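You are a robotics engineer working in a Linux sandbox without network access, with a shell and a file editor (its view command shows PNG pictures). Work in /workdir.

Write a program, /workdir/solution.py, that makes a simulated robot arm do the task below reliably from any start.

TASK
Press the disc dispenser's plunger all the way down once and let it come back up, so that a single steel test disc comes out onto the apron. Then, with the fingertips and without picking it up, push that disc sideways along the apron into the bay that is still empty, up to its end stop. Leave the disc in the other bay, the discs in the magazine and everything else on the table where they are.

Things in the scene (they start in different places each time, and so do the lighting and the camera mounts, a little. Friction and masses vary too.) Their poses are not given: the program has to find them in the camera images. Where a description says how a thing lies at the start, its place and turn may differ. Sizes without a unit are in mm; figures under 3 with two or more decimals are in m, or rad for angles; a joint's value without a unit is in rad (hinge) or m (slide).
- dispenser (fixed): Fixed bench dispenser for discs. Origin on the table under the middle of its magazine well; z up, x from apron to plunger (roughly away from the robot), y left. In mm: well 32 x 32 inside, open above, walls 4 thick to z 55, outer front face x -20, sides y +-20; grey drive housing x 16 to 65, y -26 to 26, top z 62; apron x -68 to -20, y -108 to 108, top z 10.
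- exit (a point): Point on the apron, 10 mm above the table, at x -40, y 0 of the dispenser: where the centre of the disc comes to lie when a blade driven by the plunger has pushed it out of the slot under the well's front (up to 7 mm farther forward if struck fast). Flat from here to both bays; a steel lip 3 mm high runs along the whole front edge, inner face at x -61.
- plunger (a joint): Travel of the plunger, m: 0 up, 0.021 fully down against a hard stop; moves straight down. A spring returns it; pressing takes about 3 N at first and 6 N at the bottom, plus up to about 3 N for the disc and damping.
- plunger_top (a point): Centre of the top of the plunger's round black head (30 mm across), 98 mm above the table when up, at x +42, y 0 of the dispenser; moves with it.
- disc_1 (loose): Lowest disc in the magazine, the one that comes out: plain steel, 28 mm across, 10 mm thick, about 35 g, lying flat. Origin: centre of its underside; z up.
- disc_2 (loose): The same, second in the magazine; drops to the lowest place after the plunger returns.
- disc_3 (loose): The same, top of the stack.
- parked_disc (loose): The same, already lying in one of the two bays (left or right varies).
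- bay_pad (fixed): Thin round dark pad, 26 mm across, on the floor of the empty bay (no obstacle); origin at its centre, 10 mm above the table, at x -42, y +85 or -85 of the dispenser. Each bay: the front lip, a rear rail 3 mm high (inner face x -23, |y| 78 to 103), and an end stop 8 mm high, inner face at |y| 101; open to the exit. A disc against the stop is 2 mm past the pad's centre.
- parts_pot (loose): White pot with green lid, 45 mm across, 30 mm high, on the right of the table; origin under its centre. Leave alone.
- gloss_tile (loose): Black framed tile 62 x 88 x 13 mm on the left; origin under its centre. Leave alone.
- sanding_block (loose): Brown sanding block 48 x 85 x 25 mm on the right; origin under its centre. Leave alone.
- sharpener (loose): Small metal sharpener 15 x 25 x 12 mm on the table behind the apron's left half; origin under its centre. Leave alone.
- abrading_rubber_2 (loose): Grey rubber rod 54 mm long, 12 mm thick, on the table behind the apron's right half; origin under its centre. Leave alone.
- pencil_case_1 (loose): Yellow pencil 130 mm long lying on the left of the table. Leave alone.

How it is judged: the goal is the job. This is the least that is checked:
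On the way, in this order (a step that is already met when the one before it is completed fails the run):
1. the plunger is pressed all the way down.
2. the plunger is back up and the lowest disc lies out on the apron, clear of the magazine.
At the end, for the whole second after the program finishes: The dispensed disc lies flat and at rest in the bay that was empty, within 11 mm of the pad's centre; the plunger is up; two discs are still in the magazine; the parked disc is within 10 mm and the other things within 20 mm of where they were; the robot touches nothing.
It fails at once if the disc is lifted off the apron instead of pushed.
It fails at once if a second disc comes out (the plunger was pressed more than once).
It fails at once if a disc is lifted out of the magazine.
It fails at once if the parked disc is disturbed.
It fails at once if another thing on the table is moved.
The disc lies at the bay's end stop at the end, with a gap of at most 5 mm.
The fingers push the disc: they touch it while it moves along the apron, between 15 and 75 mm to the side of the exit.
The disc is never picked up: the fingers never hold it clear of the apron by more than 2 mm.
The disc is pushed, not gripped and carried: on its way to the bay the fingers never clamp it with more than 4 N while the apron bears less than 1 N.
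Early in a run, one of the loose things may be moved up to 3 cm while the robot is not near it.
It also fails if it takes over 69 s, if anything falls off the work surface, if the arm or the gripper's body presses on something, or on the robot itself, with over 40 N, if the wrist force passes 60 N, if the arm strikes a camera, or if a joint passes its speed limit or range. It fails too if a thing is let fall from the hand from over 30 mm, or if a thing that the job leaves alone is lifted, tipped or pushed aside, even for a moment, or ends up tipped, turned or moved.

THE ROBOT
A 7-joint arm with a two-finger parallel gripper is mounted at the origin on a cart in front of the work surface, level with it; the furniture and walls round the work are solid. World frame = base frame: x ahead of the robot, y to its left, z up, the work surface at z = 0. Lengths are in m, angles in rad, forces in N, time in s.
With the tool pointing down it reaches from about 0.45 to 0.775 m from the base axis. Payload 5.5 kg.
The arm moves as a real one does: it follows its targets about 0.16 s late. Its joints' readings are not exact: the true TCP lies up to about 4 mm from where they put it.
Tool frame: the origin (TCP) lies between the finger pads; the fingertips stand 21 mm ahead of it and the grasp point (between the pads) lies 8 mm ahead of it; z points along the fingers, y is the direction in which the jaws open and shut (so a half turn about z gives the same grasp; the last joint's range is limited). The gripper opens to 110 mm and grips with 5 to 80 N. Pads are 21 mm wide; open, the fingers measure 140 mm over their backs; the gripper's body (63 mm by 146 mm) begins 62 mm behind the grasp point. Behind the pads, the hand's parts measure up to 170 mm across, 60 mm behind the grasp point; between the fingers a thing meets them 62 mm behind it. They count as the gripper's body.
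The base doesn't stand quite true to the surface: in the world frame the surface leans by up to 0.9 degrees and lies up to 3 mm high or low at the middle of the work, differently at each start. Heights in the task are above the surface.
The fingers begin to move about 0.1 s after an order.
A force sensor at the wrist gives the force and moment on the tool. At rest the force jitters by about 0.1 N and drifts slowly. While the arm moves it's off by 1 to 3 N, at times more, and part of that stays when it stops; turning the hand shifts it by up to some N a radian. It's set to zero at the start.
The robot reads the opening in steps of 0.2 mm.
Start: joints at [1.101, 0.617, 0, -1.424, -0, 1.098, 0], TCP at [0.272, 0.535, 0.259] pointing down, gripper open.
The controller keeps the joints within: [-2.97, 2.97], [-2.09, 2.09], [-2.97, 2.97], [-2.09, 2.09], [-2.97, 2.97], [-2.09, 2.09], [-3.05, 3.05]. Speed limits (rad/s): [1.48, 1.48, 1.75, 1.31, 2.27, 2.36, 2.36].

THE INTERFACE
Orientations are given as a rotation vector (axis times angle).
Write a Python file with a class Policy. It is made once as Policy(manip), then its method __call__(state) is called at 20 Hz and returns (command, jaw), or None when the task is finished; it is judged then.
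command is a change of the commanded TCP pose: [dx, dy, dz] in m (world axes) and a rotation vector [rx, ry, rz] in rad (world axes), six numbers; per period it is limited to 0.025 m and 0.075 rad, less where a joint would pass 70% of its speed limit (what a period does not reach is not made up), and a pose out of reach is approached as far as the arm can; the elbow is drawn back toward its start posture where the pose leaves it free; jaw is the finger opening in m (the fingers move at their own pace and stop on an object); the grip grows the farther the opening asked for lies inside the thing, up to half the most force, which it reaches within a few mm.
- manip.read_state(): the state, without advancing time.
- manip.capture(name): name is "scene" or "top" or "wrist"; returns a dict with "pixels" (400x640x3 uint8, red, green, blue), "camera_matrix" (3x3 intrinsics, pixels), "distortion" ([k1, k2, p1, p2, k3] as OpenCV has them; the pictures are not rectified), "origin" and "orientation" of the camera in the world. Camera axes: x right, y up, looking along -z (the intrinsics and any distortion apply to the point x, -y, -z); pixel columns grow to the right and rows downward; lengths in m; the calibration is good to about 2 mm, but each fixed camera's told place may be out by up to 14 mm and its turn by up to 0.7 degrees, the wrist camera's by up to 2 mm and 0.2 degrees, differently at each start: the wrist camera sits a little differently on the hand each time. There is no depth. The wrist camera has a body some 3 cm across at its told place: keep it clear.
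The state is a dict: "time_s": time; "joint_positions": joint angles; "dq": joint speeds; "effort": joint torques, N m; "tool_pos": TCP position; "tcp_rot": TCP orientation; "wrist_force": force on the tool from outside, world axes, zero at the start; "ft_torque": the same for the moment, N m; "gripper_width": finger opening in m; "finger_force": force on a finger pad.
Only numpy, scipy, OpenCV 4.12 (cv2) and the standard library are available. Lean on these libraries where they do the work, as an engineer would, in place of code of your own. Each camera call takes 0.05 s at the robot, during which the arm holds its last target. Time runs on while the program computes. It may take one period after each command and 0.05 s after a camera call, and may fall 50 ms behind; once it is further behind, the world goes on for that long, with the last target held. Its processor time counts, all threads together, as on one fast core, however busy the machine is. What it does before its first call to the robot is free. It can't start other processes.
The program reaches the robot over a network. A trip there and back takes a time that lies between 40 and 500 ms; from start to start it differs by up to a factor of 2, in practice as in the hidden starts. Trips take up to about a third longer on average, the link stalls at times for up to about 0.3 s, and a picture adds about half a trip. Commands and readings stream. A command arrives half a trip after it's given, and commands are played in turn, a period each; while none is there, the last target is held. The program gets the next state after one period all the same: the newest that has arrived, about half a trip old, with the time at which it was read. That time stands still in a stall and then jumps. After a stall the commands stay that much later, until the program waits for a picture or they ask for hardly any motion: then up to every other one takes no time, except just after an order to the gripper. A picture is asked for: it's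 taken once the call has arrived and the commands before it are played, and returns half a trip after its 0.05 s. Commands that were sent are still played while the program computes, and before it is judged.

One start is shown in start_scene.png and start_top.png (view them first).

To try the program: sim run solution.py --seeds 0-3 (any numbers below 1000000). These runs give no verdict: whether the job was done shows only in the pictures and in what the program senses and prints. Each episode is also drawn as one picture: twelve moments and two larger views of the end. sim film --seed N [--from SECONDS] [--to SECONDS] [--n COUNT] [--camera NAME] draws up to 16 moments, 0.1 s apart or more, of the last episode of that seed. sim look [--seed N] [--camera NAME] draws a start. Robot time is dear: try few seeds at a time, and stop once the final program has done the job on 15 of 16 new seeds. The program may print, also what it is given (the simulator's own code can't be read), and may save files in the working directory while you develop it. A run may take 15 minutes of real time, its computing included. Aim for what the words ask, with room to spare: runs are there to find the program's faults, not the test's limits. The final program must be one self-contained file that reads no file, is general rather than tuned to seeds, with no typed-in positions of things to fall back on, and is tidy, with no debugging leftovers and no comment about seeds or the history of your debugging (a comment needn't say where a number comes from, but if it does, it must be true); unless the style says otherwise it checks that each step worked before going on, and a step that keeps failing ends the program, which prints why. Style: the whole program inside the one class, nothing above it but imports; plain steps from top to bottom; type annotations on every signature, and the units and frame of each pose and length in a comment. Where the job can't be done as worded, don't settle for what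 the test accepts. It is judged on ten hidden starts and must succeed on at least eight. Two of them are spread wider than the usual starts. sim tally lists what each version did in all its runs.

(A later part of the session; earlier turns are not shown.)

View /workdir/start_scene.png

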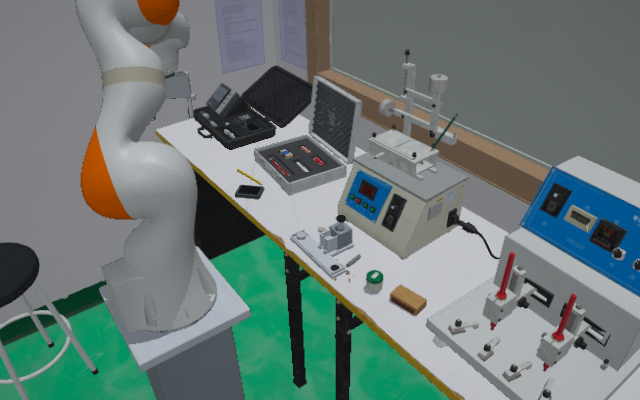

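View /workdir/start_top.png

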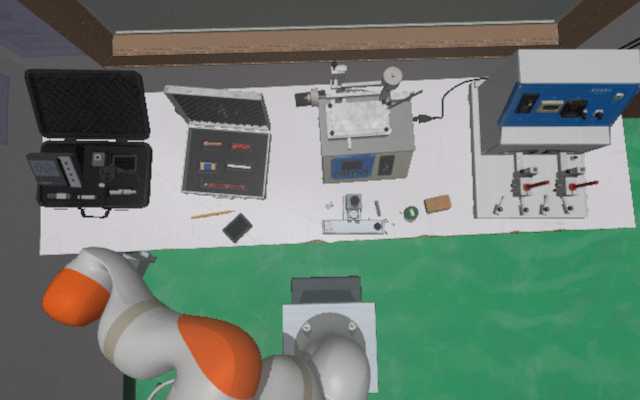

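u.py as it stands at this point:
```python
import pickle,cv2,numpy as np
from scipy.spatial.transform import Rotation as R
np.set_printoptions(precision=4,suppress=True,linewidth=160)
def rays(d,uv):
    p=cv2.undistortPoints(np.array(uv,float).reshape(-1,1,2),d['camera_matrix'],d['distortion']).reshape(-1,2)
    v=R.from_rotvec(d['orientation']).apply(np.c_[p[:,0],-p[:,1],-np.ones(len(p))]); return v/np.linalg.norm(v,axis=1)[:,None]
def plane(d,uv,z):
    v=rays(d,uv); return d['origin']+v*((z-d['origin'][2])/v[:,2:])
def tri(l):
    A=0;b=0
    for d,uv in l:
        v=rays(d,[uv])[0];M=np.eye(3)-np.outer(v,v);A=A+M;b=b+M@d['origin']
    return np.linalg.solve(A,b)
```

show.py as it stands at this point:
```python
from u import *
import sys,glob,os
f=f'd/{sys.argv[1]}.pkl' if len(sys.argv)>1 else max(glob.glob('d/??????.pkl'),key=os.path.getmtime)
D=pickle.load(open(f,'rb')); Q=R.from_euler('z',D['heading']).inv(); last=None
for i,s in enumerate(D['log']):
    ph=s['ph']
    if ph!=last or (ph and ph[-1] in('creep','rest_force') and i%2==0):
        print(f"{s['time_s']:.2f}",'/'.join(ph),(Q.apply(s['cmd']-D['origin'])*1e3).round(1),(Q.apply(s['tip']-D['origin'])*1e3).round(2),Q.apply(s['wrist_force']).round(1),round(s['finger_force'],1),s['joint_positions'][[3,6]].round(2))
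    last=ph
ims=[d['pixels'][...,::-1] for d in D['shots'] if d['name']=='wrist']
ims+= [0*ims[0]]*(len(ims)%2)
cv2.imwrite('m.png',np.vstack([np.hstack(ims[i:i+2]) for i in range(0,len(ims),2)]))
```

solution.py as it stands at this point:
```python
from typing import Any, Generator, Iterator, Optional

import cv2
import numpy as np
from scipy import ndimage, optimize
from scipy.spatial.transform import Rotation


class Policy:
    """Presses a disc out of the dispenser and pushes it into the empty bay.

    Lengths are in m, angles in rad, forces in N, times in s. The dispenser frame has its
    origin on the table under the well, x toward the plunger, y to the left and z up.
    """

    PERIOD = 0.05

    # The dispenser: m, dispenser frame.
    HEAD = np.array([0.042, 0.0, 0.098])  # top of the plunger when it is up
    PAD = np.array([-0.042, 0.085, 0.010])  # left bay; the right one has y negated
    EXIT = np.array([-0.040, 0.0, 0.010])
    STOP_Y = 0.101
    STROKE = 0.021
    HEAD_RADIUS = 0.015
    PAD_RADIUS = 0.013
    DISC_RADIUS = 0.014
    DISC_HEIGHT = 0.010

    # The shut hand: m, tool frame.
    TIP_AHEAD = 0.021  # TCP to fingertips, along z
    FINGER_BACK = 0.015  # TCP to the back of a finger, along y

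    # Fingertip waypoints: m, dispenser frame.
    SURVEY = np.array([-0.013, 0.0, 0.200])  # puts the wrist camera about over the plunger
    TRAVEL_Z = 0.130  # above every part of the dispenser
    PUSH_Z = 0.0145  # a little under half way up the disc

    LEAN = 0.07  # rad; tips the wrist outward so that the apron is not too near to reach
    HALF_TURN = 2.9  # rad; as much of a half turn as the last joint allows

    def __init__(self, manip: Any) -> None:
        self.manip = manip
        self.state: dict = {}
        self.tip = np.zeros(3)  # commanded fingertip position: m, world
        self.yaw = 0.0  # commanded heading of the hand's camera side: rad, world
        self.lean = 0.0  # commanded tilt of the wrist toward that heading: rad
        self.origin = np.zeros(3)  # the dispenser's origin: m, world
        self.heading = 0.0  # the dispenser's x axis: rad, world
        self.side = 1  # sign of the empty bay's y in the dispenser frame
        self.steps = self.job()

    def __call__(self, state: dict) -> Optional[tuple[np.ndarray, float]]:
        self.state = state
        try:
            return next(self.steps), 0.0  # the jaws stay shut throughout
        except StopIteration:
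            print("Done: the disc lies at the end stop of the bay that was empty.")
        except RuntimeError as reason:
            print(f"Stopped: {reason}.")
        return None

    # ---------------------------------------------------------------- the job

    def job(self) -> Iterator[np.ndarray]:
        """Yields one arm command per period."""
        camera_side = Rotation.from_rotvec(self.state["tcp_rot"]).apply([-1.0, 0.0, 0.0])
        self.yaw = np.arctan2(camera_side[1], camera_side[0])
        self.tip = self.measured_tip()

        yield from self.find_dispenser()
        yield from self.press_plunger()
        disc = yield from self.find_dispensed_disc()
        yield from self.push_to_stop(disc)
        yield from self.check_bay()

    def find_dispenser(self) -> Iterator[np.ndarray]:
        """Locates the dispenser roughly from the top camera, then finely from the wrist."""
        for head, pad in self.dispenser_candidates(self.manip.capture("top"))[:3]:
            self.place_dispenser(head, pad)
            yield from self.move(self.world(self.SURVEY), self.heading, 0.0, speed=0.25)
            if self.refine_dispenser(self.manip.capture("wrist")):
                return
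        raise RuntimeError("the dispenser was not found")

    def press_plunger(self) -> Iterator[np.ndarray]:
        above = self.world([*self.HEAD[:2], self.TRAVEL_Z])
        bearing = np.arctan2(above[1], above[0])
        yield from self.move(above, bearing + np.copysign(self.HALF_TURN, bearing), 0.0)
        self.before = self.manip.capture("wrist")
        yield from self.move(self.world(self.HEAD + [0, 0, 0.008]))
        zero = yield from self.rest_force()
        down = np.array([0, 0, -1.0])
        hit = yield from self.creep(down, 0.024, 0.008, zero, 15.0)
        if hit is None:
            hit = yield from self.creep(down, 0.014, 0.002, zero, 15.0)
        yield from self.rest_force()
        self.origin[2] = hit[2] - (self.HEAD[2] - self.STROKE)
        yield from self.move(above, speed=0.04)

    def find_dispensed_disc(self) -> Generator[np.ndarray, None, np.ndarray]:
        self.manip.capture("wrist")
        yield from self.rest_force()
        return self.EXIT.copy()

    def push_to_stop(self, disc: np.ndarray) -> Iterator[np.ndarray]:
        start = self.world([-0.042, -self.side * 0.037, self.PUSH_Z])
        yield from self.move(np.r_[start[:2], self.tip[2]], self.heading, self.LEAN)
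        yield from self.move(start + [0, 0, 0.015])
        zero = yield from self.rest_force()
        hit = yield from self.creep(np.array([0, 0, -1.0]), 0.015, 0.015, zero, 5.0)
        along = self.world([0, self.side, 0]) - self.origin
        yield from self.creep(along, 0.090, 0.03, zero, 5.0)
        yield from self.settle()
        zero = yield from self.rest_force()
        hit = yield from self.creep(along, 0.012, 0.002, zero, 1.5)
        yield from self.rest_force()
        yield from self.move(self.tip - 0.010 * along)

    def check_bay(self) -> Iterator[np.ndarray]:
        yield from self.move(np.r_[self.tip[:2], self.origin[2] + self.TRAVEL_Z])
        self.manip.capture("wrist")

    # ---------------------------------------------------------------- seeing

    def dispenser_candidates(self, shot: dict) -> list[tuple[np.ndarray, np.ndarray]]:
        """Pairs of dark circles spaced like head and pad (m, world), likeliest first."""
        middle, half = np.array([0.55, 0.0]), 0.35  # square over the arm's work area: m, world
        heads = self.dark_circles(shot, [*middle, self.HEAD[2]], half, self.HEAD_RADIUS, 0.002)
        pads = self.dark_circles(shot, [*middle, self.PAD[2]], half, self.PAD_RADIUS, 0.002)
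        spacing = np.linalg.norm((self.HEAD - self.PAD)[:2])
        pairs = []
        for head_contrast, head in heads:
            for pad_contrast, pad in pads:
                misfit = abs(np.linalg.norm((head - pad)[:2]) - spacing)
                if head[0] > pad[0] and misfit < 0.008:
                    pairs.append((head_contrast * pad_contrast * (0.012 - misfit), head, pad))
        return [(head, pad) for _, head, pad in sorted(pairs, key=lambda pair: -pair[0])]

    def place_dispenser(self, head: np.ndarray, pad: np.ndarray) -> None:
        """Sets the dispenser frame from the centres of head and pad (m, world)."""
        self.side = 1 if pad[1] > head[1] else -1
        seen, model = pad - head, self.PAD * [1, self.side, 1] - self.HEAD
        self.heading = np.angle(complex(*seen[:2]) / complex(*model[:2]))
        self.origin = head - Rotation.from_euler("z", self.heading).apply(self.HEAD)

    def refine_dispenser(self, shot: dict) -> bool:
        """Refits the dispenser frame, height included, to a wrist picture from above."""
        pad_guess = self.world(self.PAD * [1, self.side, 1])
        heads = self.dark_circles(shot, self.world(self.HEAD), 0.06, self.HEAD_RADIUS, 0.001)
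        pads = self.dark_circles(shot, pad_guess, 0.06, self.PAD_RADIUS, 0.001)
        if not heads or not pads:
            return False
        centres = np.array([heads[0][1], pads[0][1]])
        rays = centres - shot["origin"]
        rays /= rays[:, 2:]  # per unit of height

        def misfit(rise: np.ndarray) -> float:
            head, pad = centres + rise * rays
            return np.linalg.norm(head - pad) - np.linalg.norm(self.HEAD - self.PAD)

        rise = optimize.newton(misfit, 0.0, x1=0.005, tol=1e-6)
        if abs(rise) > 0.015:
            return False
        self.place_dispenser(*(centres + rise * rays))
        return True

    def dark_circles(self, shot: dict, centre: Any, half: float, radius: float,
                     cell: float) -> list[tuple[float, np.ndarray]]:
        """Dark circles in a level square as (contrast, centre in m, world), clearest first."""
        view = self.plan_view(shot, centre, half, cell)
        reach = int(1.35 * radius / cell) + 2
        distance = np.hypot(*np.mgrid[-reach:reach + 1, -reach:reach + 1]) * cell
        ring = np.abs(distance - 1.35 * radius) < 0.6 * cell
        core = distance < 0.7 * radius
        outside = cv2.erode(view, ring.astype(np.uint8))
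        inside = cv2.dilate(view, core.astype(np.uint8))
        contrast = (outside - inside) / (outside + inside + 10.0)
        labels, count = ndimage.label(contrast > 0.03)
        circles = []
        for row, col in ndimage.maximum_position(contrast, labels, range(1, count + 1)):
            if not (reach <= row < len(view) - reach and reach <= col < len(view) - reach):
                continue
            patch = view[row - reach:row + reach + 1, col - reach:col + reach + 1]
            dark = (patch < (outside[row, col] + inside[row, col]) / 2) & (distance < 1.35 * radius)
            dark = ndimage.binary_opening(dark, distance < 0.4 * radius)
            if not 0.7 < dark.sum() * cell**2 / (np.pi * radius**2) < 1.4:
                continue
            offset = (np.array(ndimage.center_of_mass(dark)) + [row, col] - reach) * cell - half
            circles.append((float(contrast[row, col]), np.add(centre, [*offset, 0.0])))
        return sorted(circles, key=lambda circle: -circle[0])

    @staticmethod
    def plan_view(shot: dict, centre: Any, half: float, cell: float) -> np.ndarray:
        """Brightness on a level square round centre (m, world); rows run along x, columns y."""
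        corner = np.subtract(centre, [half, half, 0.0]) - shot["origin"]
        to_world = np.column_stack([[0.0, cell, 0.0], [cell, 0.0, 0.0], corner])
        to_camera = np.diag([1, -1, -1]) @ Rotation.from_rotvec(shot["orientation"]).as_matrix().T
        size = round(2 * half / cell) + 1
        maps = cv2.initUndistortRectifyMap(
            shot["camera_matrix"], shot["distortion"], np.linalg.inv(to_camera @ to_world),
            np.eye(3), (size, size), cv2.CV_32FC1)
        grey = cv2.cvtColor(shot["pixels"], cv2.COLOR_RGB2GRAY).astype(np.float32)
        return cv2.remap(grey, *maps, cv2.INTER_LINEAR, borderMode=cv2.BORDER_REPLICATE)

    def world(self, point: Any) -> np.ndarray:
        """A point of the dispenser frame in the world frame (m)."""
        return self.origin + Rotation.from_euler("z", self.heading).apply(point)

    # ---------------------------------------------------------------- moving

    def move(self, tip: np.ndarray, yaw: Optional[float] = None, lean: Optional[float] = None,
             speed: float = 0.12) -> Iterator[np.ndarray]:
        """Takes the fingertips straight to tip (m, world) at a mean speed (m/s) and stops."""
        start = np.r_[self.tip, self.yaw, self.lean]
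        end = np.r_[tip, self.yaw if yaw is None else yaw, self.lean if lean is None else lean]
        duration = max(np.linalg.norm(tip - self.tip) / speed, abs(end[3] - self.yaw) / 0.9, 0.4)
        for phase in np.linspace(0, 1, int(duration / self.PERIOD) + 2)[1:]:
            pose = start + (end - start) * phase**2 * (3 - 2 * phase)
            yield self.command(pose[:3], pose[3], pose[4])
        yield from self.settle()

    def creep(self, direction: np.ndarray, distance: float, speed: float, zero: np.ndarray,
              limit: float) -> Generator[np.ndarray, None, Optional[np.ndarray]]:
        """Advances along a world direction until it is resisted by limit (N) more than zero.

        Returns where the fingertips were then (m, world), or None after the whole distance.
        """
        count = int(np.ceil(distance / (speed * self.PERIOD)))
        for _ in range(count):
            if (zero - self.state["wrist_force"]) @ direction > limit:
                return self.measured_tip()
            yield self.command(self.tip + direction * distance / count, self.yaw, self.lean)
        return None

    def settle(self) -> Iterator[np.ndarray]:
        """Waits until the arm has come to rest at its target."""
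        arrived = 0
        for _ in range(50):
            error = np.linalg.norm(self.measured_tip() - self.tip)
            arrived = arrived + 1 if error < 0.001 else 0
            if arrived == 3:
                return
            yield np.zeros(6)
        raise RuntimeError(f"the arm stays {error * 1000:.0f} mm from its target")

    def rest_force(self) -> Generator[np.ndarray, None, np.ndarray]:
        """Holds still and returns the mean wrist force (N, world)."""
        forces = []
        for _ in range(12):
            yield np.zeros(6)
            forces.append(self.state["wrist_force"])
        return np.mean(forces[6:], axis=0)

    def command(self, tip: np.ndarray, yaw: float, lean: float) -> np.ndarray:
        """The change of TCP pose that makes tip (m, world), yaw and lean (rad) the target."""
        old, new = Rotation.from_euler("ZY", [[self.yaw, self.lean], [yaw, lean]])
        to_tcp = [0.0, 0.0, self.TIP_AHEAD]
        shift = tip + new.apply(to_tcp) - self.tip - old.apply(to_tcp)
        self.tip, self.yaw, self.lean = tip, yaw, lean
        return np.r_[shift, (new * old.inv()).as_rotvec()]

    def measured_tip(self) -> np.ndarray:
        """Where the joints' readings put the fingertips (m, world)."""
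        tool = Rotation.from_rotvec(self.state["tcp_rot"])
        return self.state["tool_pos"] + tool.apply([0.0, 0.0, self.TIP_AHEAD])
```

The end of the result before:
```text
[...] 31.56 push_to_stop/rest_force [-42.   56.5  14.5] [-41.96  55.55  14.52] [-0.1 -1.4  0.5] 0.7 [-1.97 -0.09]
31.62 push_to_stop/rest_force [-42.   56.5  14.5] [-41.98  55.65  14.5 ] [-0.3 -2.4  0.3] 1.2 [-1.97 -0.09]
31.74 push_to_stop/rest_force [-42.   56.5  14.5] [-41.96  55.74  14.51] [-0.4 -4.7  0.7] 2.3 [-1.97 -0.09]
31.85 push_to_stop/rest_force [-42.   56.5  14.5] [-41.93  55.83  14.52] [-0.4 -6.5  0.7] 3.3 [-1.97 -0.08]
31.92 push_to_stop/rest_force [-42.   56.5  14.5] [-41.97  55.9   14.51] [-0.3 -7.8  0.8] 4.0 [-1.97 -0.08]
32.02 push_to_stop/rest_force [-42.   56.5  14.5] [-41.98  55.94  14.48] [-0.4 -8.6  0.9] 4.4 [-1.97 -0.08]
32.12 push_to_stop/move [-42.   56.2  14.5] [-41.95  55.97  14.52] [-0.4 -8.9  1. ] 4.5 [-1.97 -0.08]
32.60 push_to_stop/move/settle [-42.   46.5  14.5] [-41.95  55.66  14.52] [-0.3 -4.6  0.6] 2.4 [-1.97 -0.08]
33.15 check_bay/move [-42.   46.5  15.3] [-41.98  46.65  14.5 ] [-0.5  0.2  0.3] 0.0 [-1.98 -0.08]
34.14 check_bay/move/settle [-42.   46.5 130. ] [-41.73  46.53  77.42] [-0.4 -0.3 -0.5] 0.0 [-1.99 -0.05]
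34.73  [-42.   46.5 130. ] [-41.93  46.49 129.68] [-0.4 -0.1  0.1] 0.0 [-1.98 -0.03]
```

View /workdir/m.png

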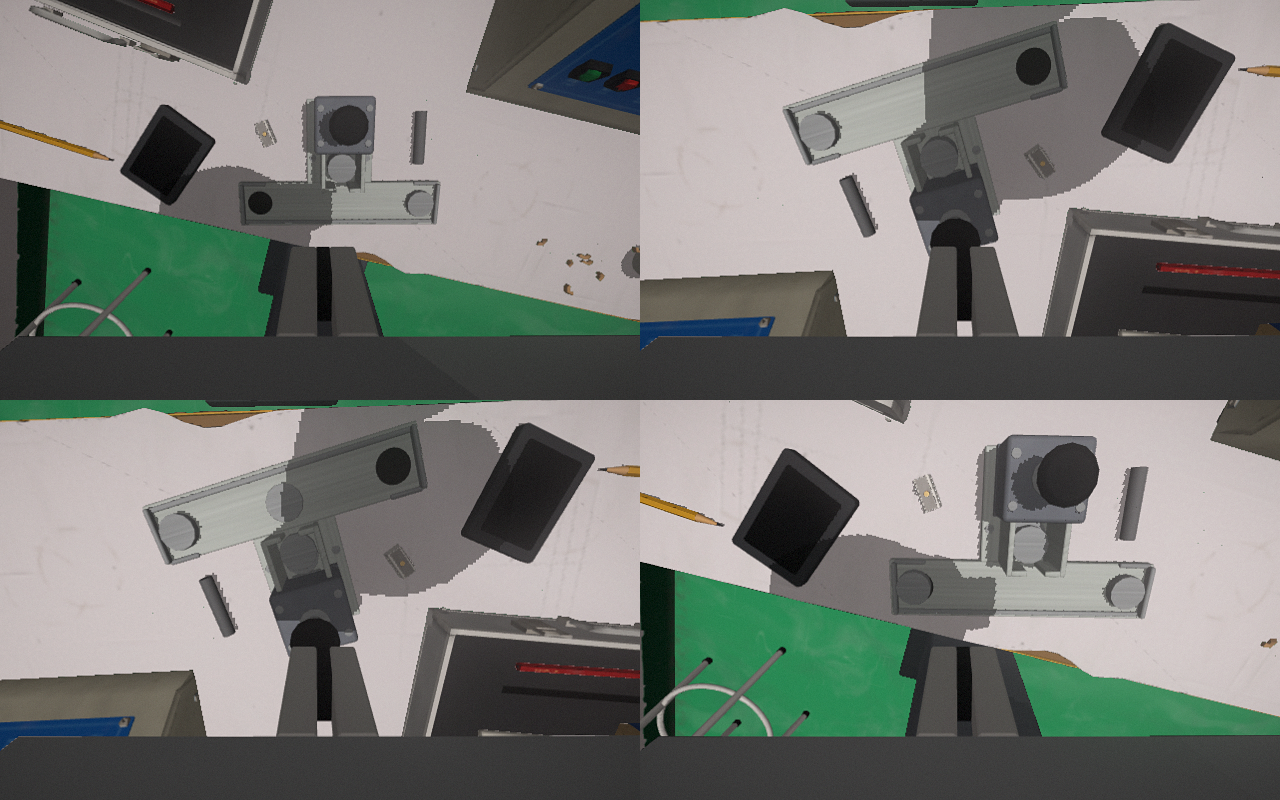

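```bash
cd /workdir; python3 - <<'E'
s=open('solution.py').read()
a=s.index('    def job(self)'); b=s.index('    # ---------------------------------------------------------------- seeing')
s=s[:a]+'''    def job(self) -> Iterator[np.ndarray]:
        """Yields one arm command per period."""
        camera_side = Rotation.from_rotvec(self.state["tcp_rot"]).apply([-1.0, 0.0, 0.0])
        self.yaw = np.arctan2(camera_side[1], camera_side[0])
        self.tip = self.measured_tip()

        survey = yield from self.find_dispenser()
        yield from self.go_over_plunger()
        before = self.manip.capture("wrist")
        yield from self.press_plunger()
        after = self.manip.capture("wrist")
        self.balance_views(survey, after)
        yield from self.push_to_stop(self.EXIT)
        yield from self.check_bay()

    def find_dispenser(self) -> Generator[np.ndarray, None, dict]:
        """Locates the dispenser from the top camera, then from the wrist; returns that picture."""
        for head, pad in self.dispenser_candidates(self.manip.capture("top"))[:3]:
            self.place_dispenser(head, pad)
            yield from self.move(self.world(self.SURVEY), self.heading, 0.0, speed=0.25)
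            survey = self.manip.capture("wrist")
            if self.refine_dispenser(survey):
                return survey
        raise RuntimeError("the dispenser was not found")

    def go_over_plunger(self) -> Iterator[np.ndarray]:
        """Hovers with the camera on the robot's side, clear of what stands behind the plunger."""
        above = self.world([*self.HEAD[:2], self.TRAVEL_Z])
        bearing = np.arctan2(above[1], above[0])
        yield from self.move(above, bearing + np.copysign(self.HALF_TURN, bearing), 0.0)

    def press_plunger(self) -> Iterator[np.ndarray]:
        """One stroke down to the hard stop and back; the touch also gives the true height."""
        above = self.tip
        yield from self.move(self.world(self.HEAD) - 0.010 * self.DOWN)
        top = yield from self.feel(self.DOWN, 0.022, 0.006, self.TOUCH)
        if top is None:
            raise RuntimeError("the plunger was not felt where it was seen")
        top = np.r_[above[:2], top[2]]
        self.origin[2] = top[2] - self.HEAD[2]

        yield from self.move(top + (self.STROKE - 0.0007) * self.DOWN, speed=0.010)
        limit = self.state["finger_force"] + self.FIRM
        bottom = yield from self.feel(self.DOWN, 0.004, self.CREEP, limit)
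        if bottom is None:
            raise RuntimeError("the plunger's hard stop was not felt")

        yield from self.move(top + 0.002 * self.DOWN, speed=0.020)
        if self.state["finger_force"] < self.TOUCH / 2:
            raise RuntimeError("the plunger did not come back up")
        yield from self.move(above)

    def push_to_stop(self, disc: np.ndarray) -> Iterator[np.ndarray]:
        behind = self.DISC_RADIUS + self.FINGER_BACK
        start = self.world([-0.042, -self.side * (behind + 0.008), self.PUSH_Z])
        end = self.world([-0.042, self.side * (self.STOP_Y - self.DISC_RADIUS - behind), self.PUSH_Z])
        length = np.linalg.norm(end - start)
        along = (end - start) / length
        yield from self.move(np.r_[start[:2], self.tip[2]], self.heading, self.LEAN)
        yield from self.move(start - 0.015 * self.DOWN)
        if (yield from self.feel(self.DOWN, 0.015, 0.012, self.TOUCH)) is not None:
            raise RuntimeError("the fingers met something on the way down beside the disc")
        yield from self.feel(along, length - 0.0035, 0.025, self.FIRM)
        hit = yield from self.feel(along, 0.008, self.CREEP, self.TOUCH)
        print('stop err', None if hit is None else (hit - end) @ along * 1000)
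        yield from self.move(self.tip - 0.008 * along)

    def check_bay(self) -> Iterator[np.ndarray]:
        yield from self.move(np.r_[self.tip[:2], self.origin[2] + self.TRAVEL_Z])
        self.manip.capture("wrist")

'''+s[b:]
a=s.index('    def creep(self'); b=s.index('    def settle(')
s=s[:a]+'''    def feel(self, direction: np.ndarray, distance: float, speed: float,
             limit: float) -> Generator[np.ndarray, None, Optional[np.ndarray]]:
        """Advances (world direction, m, m/s) until the finger force passes limit (N).

        Returns the last fingertip position read below the limit (m, world), or None if the
        arm got through the whole distance.
        """
        end = self.tip + direction * distance
        count = int(np.ceil(distance / (speed * self.PERIOD)))
        path = np.linspace(self.tip, end, count + 1)[1:]
        free = self.measured_tip()
        for step in range(count + self.PATIENCE):
            if self.state["finger_force"] > limit:
                return free
            free = self.measured_tip()
            if step >= count and np.linalg.norm(free - end) < 0.0003:
                return None
            yield self.command(path[min(step, count - 1)], self.yaw, self.lean)
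        raise RuntimeError("the arm did not follow its path")

'''+s[b:]
a=s.index('    def rest_force('); b=s.index('    def command(')
s=s[:a]+s[b:]
s=s.replace('range(50)','range(self.PATIENCE)')
s=s.replace('''    PERIOD = 0.05
''','''    PERIOD = 0.05
    PATIENCE = 50  # periods that the arm may take to catch up with its target
    DOWN = np.array([0.0, 0.0, -1.0])  # world
''')
s=s.replace('''    def __init__''','''    # The arm is stiff and reacts late, so hard stops are met very slowly.
    CREEP = 0.0005  # m/s
    TOUCH = 0.5  # N of finger force: more than a sliding disc gives, less than the spring
    FIRM = 2.5  # N of finger force: a rise that only something rigid gives

    def __init__''')
s=s.replace('''    def dark_circles(''','''    def balance_views(self, *shots: dict) -> None:
        """Centres the pad between wrist pictures a half turn apart: mounting errors cancel."""
        pad = self.world(self.PAD * [1, self.side, 1])
        found = [self.dark_circles(shot, pad, 0.035, self.PAD_RADIUS, 0.001) for shot in shots]
        if not all(found):
            raise RuntimeError("the empty bay's pad is no longer seen")
        print([(Rotation.from_euler('z',-self.heading).apply(c[0][1]-pad)*1000).round(1) for c in found])
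        self.origin += np.mean([circles[0][1] for circles in found], axis=0) - pad

    def dark_circles(''')
open('solution.py','w').write(s)
E
cat solution.py tail.py > dev.py; sim run dev.py --seeds 5,9,21,25
cat > summ.py <<'E'
from u import *
import sys,glob,os
fs=sorted(glob.glob('d/??????.pkl'),key=os.path.getmtime)[-int(sys.argv[1]):]; rows=[]
for f in fs:
    D=pickle.load(open(f,'rb')); L=D['log']; Q=R.from_euler('z',D['heading']).inv()
    def ph(n): return [s for s in L if s['ph'] and s['ph'][0]==n]
    P=ph('press_plunger'); U=ph('push_to_stop')
    if P and U:
      z=[s['tip'][2] for s in P if s['finger_force']>.5]
      c=[Q.apply(s['tip']-D['origin'])[1]*D['side']*1e3 for s in U if s['finger_force']>.04]
      print(f,'side',D['side'],'stroke %.1f'%((max(z)-min(z))*1e3),'pressF %.1f'%max(s['finger_force'] for s in P),'pushF %.1f'%max(s['finger_force'] for s in U),'contact y %.1f..%.1f'%(min(c),max(c)),'slide %.2f'%max(s['finger_force'] for s in U if abs(Q.apply(s['tip']-D['origin'])[1])<.05),'q4 %.2f q7 %.2f'%tuple(np.abs([s['joint_positions'] for s in L]).max(0)[[3,6]]),'free ff %.3f'%max(s['finger_force'] for s in ph('go_over_plunger')))
    ims=[d['pixels'][:300,100:540,::-1] for d in D['shots'] if d['name']=='wrist'][-4:]; ims+=[0*ims[0]]*(4-len(ims)); rows.append(np.hstack(ims))
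cv2.imwrite('m.png',np.vstack(rows))
E
python3 summ.py 4
```

View /workdir/m.png

```text
seed 5: ran (45.75 s)
  peaks (forces smoothed over 0.04 s; joint_speed as a share of its limit): {'wrist_N': 17.96, 'joint_speed': 0.5}
  printed:
    [array([-1.2,  0.7,  0. ]), array([-2.9,  0. ,  0. ])]
    stop err 0.5581800279671914
    Done: the disc lies at the end stop of the bay that was empty.
    tag ec3805 origin [ 0.4571  0.085  -0.0014] heading -7.8 side 1
seed 9: ran (46.65 s)
  peaks (forces smoothed over 0.04 s; joint_speed as a share of its limit): {'wrist_N': 19.8, 'joint_speed': 0.52}
  printed:
    [array([-2.1, -1.9,  0. ]), array([-1.3, -2.4,  0. ])]
    stop err 0.2686404398054512
    Done: the disc lies at the end stop of the bay that was empty.
    tag a0536e origin [ 0.449  -0.0856 -0.0013] heading 8.7 side -1
seed 21: ran (43.26 s)
  peaks (forces smoothed over 0.04 s; joint_speed as a share of its limit): {'wrist_N': 17.08, 'joint_speed': 0.51}
  printed:
    [array([ 0.2, -0.2,  0. ]), array([-0.2, -1.2,  0. ])]
    stop err 0.8576873071660156
    Done: the disc lies at the end stop of the bay that was empty.
    tag 2cdfc4 origin [0.4674 0.0246 0.0006] heading -13.3 side 1
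seed 25: ran (7.38 s)
  peaks (forces smoothed over 0.04 s; joint_speed as a share of its limit): {'wrist_N': 1.14, 'joint_speed': 0.46}
  printed:
    Stopped: the arm stays 3 mm from its target.
    tag 809727 origin [ 0.4422 -0.1532  0.    ] heading -3.3 side 1
seed 5 drawn, picture: /workdir/pics/film_8_5.png
seed 9 drawn, picture: /workdir/pics/film_8_9.png
seed 21 drawn, picture: /workdir/pics/film_8_21.png
seed 25 drawn, picture: /workdir/pics/film_8_25.png
4 run
Traceback (most recent call last):
  File "/workdir/summ.py", line 12, in <module>
    ims=[d['pixels'][:300,100:540,::-1] for d in D['shots'] if d['name']=='wrist'][-4:]; ims+=[0*ims[0]]*(4-len(ims)); rows.append(np.hstack(ims))
                                                                                                 ~~~^^^
IndexError: list index out of range
```

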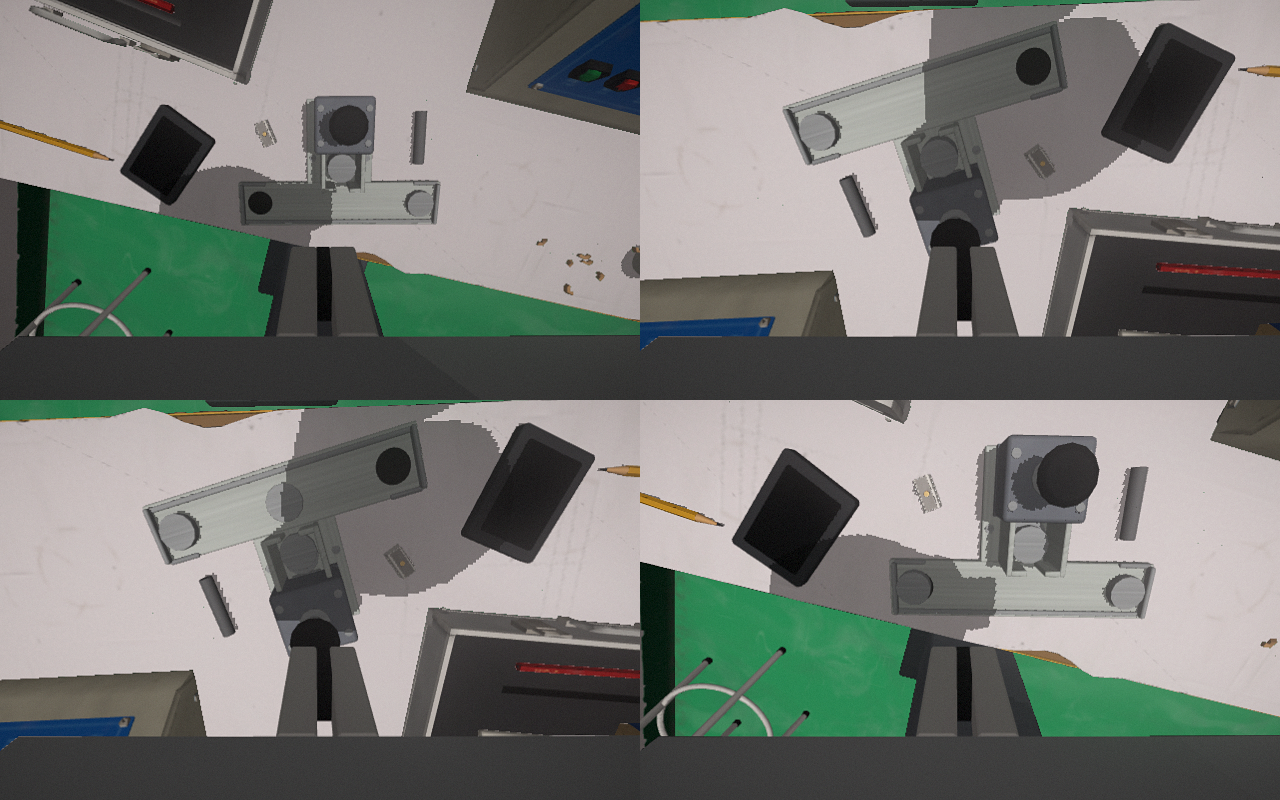

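```bash
cd /workdir; sed -i 's/ims+=\[0\*ims\[0\]\]/ims+=[np.zeros((300,440,3),np.uint8)]/' summ.py; python3 summ.py 4; python3 -c "
from u import *
D=pickle.load(open('d/809727.pkl','rb'))
for s in D['log'][::4]: print(round(s['time_s'],2),s['cmd'],s['tip'],round(np.hypot(*s['tip'][:2]),3),s['joint_positions'].round(2))"
```

View /workdir/m.png

```text
d/2cdfc4.pkl side 1 stroke 21.1 pressF 7.9 pushF 1.1 contact y -27.2..58.9 slide 0.08 q4 2.02 q7 2.87 free ff 0.000
d/ec3805.pkl side 1 stroke 21.1 pressF 8.5 pushF 1.2 contact y -28.0..58.7 slide 0.13 q4 2.03 q7 2.87 free ff 0.000
d/a0536e.pkl side -1 stroke 21.2 pressF 9.5 pushF 1.5 contact y -28.0..58.5 slide 0.12 q4 2.05 q7 2.87 free ff 0.000
0.0 [0.2718 0.5344 0.2375] [0.2716 0.535  0.2375] 0.6 [ 1.1   0.62  0.   -1.42  0.    1.1   0.  ]
0.57 [0.2751 0.5201 0.2367] [0.2716 0.535  0.2375] 0.6 [ 1.1   0.62 -0.   -1.42 -0.    1.1   0.  ]
0.78 [0.2822 0.489  0.235 ] [0.2717 0.5349 0.2375] 0.6 [ 1.1   0.62 -0.   -1.42 -0.    1.1   0.  ]
0.97 [0.2925 0.4441 0.2325] [0.273  0.529  0.2371] 0.595 [ 1.1   0.61 -0.   -1.44  0.    1.09  0.  ]
1.18 [0.3053 0.3881 0.2295] [0.2779 0.5081 0.236 ] 0.579 [ 1.08  0.57 -0.01 -1.5   0.01  1.07  0.01]
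1.38 [0.32   0.3238 0.226 ] [0.2861 0.4732 0.2342] 0.553 [ 1.05  0.52 -0.03 -1.59  0.02  1.03  0.02]
1.57 [0.336  0.2543 0.2222] [0.2971 0.4266 0.2317] 0.52 [ 1.    0.46 -0.05 -1.7   0.03  0.98  0.02]
1.74 [0.3525 0.1823 0.2183] [0.309  0.3758 0.229 ] 0.487 [ 0.95  0.4  -0.08 -1.8   0.04  0.94  0.02]
1.97 [0.3689 0.1106 0.2143] [0.3263 0.302  0.2249] 0.445 [ 0.86  0.32 -0.13 -1.93  0.05  0.89 -0.01]
2.15 [0.3846 0.0421 0.2106] [0.3412 0.2375 0.2214] 0.416 [ 0.77  0.27 -0.19 -2.01  0.07  0.86 -0.05]
2.36 [ 0.3989 -0.0203  0.2072] [0.3585 0.1627 0.2173] 0.394 [ 0.65  0.24 -0.25 -2.07  0.08  0.84 -0.12]
2.52 [ 0.4112 -0.0738  0.2043] [0.3735 0.1041 0.2146] 0.388 [ 0.55  0.23 -0.31 -2.09  0.1   0.83 -0.19]
2.77 [ 0.4207 -0.1156  0.202 ] [0.3926 0.0234 0.2104] 0.393 [ 0.39  0.26 -0.38 -2.08  0.13  0.82 -0.3 ]
2.95 [ 0.427  -0.1427  0.2005] [ 0.405  -0.0316  0.2075] 0.406 [ 0.28  0.3  -0.41 -2.05  0.16  0.83 -0.37]
3.17 [ 0.4292 -0.1524  0.2   ] [ 0.4172 -0.0863  0.2045] 0.426 [ 0.17  0.35 -0.44 -2.    0.19  0.84 -0.43]
3.36 [ 0.4292 -0.1524  0.2   ] [ 0.4252 -0.1224  0.2026] 0.442 [ 0.09  0.38 -0.44 -1.95  0.22  0.85 -0.46]
3.53 [ 0.4292 -0.1524  0.2   ] [ 0.4297 -0.143   0.2014] 0.453 [ 0.04  0.41 -0.44 -1.92  0.23  0.86 -0.47]
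3.75 [ 0.4292 -0.1524  0.2   ] [ 0.4315 -0.1511  0.2009] 0.457 [ 0.01  0.41 -0.42 -1.91  0.22  0.86 -0.47]
3.96 [ 0.4292 -0.1524  0.2   ] [ 0.4316 -0.1518  0.2009] 0.457 [-0.01  0.41 -0.4  -1.91  0.21  0.86 -0.46]
4.16 [ 0.4292 -0.1524  0.2   ] [ 0.4316 -0.1518  0.2009] 0.458 [-0.02  0.41 -0.38 -1.91  0.2   0.86 -0.45]
4.36 [ 0.4292 -0.1524  0.2   ] [ 0.4316 -0.1518  0.2009] 0.458 [-0.04  0.41 -0.36 -1.91  0.19  0.86 -0.44]
4.55 [ 0.4292 -0.1524  0.2   ] [ 0.4316 -0.1518  0.2009] 0.457 [-0.05  0.4  -0.35 -1.91  0.18  0.86 -0.43]
4.76 [ 0.4292 -0.1524  0.2   ] [ 0.4316 -0.1518  0.2009] 0.458 [-0.07  0.4  -0.33 -1.91  0.17  0.86 -0.43]
4.97 [ 0.4292 -0.1524  0.2   ] [ 0.4316 -0.1518  0.2009] 0.458 [-0.08  0.4  -0.32 -1.91  0.16  0.86 -0.42]
5.16 [ 0.4292 -0.1524  0.2   ] [ 0.4316 -0.1518  0.2009] 0.458 [-0.09  0.4  -0.3  -1.91  0.15  0.86 -0.41]
5.35 [ 0.4292 -0.1524  0.2   ] [ 0.4316 -0.1518  0.2009] 0.458 [-0.1   0.4  -0.29 -1.91  0.15  0.85 -0.41]
5.57 [ 0.4292 -0.1524  0.2   ] [ 0.4316 -0.1518  0.2009] 0.457 [-0.1   0.4  -0.28 -1.91  0.14  0.85 -0.41]
```

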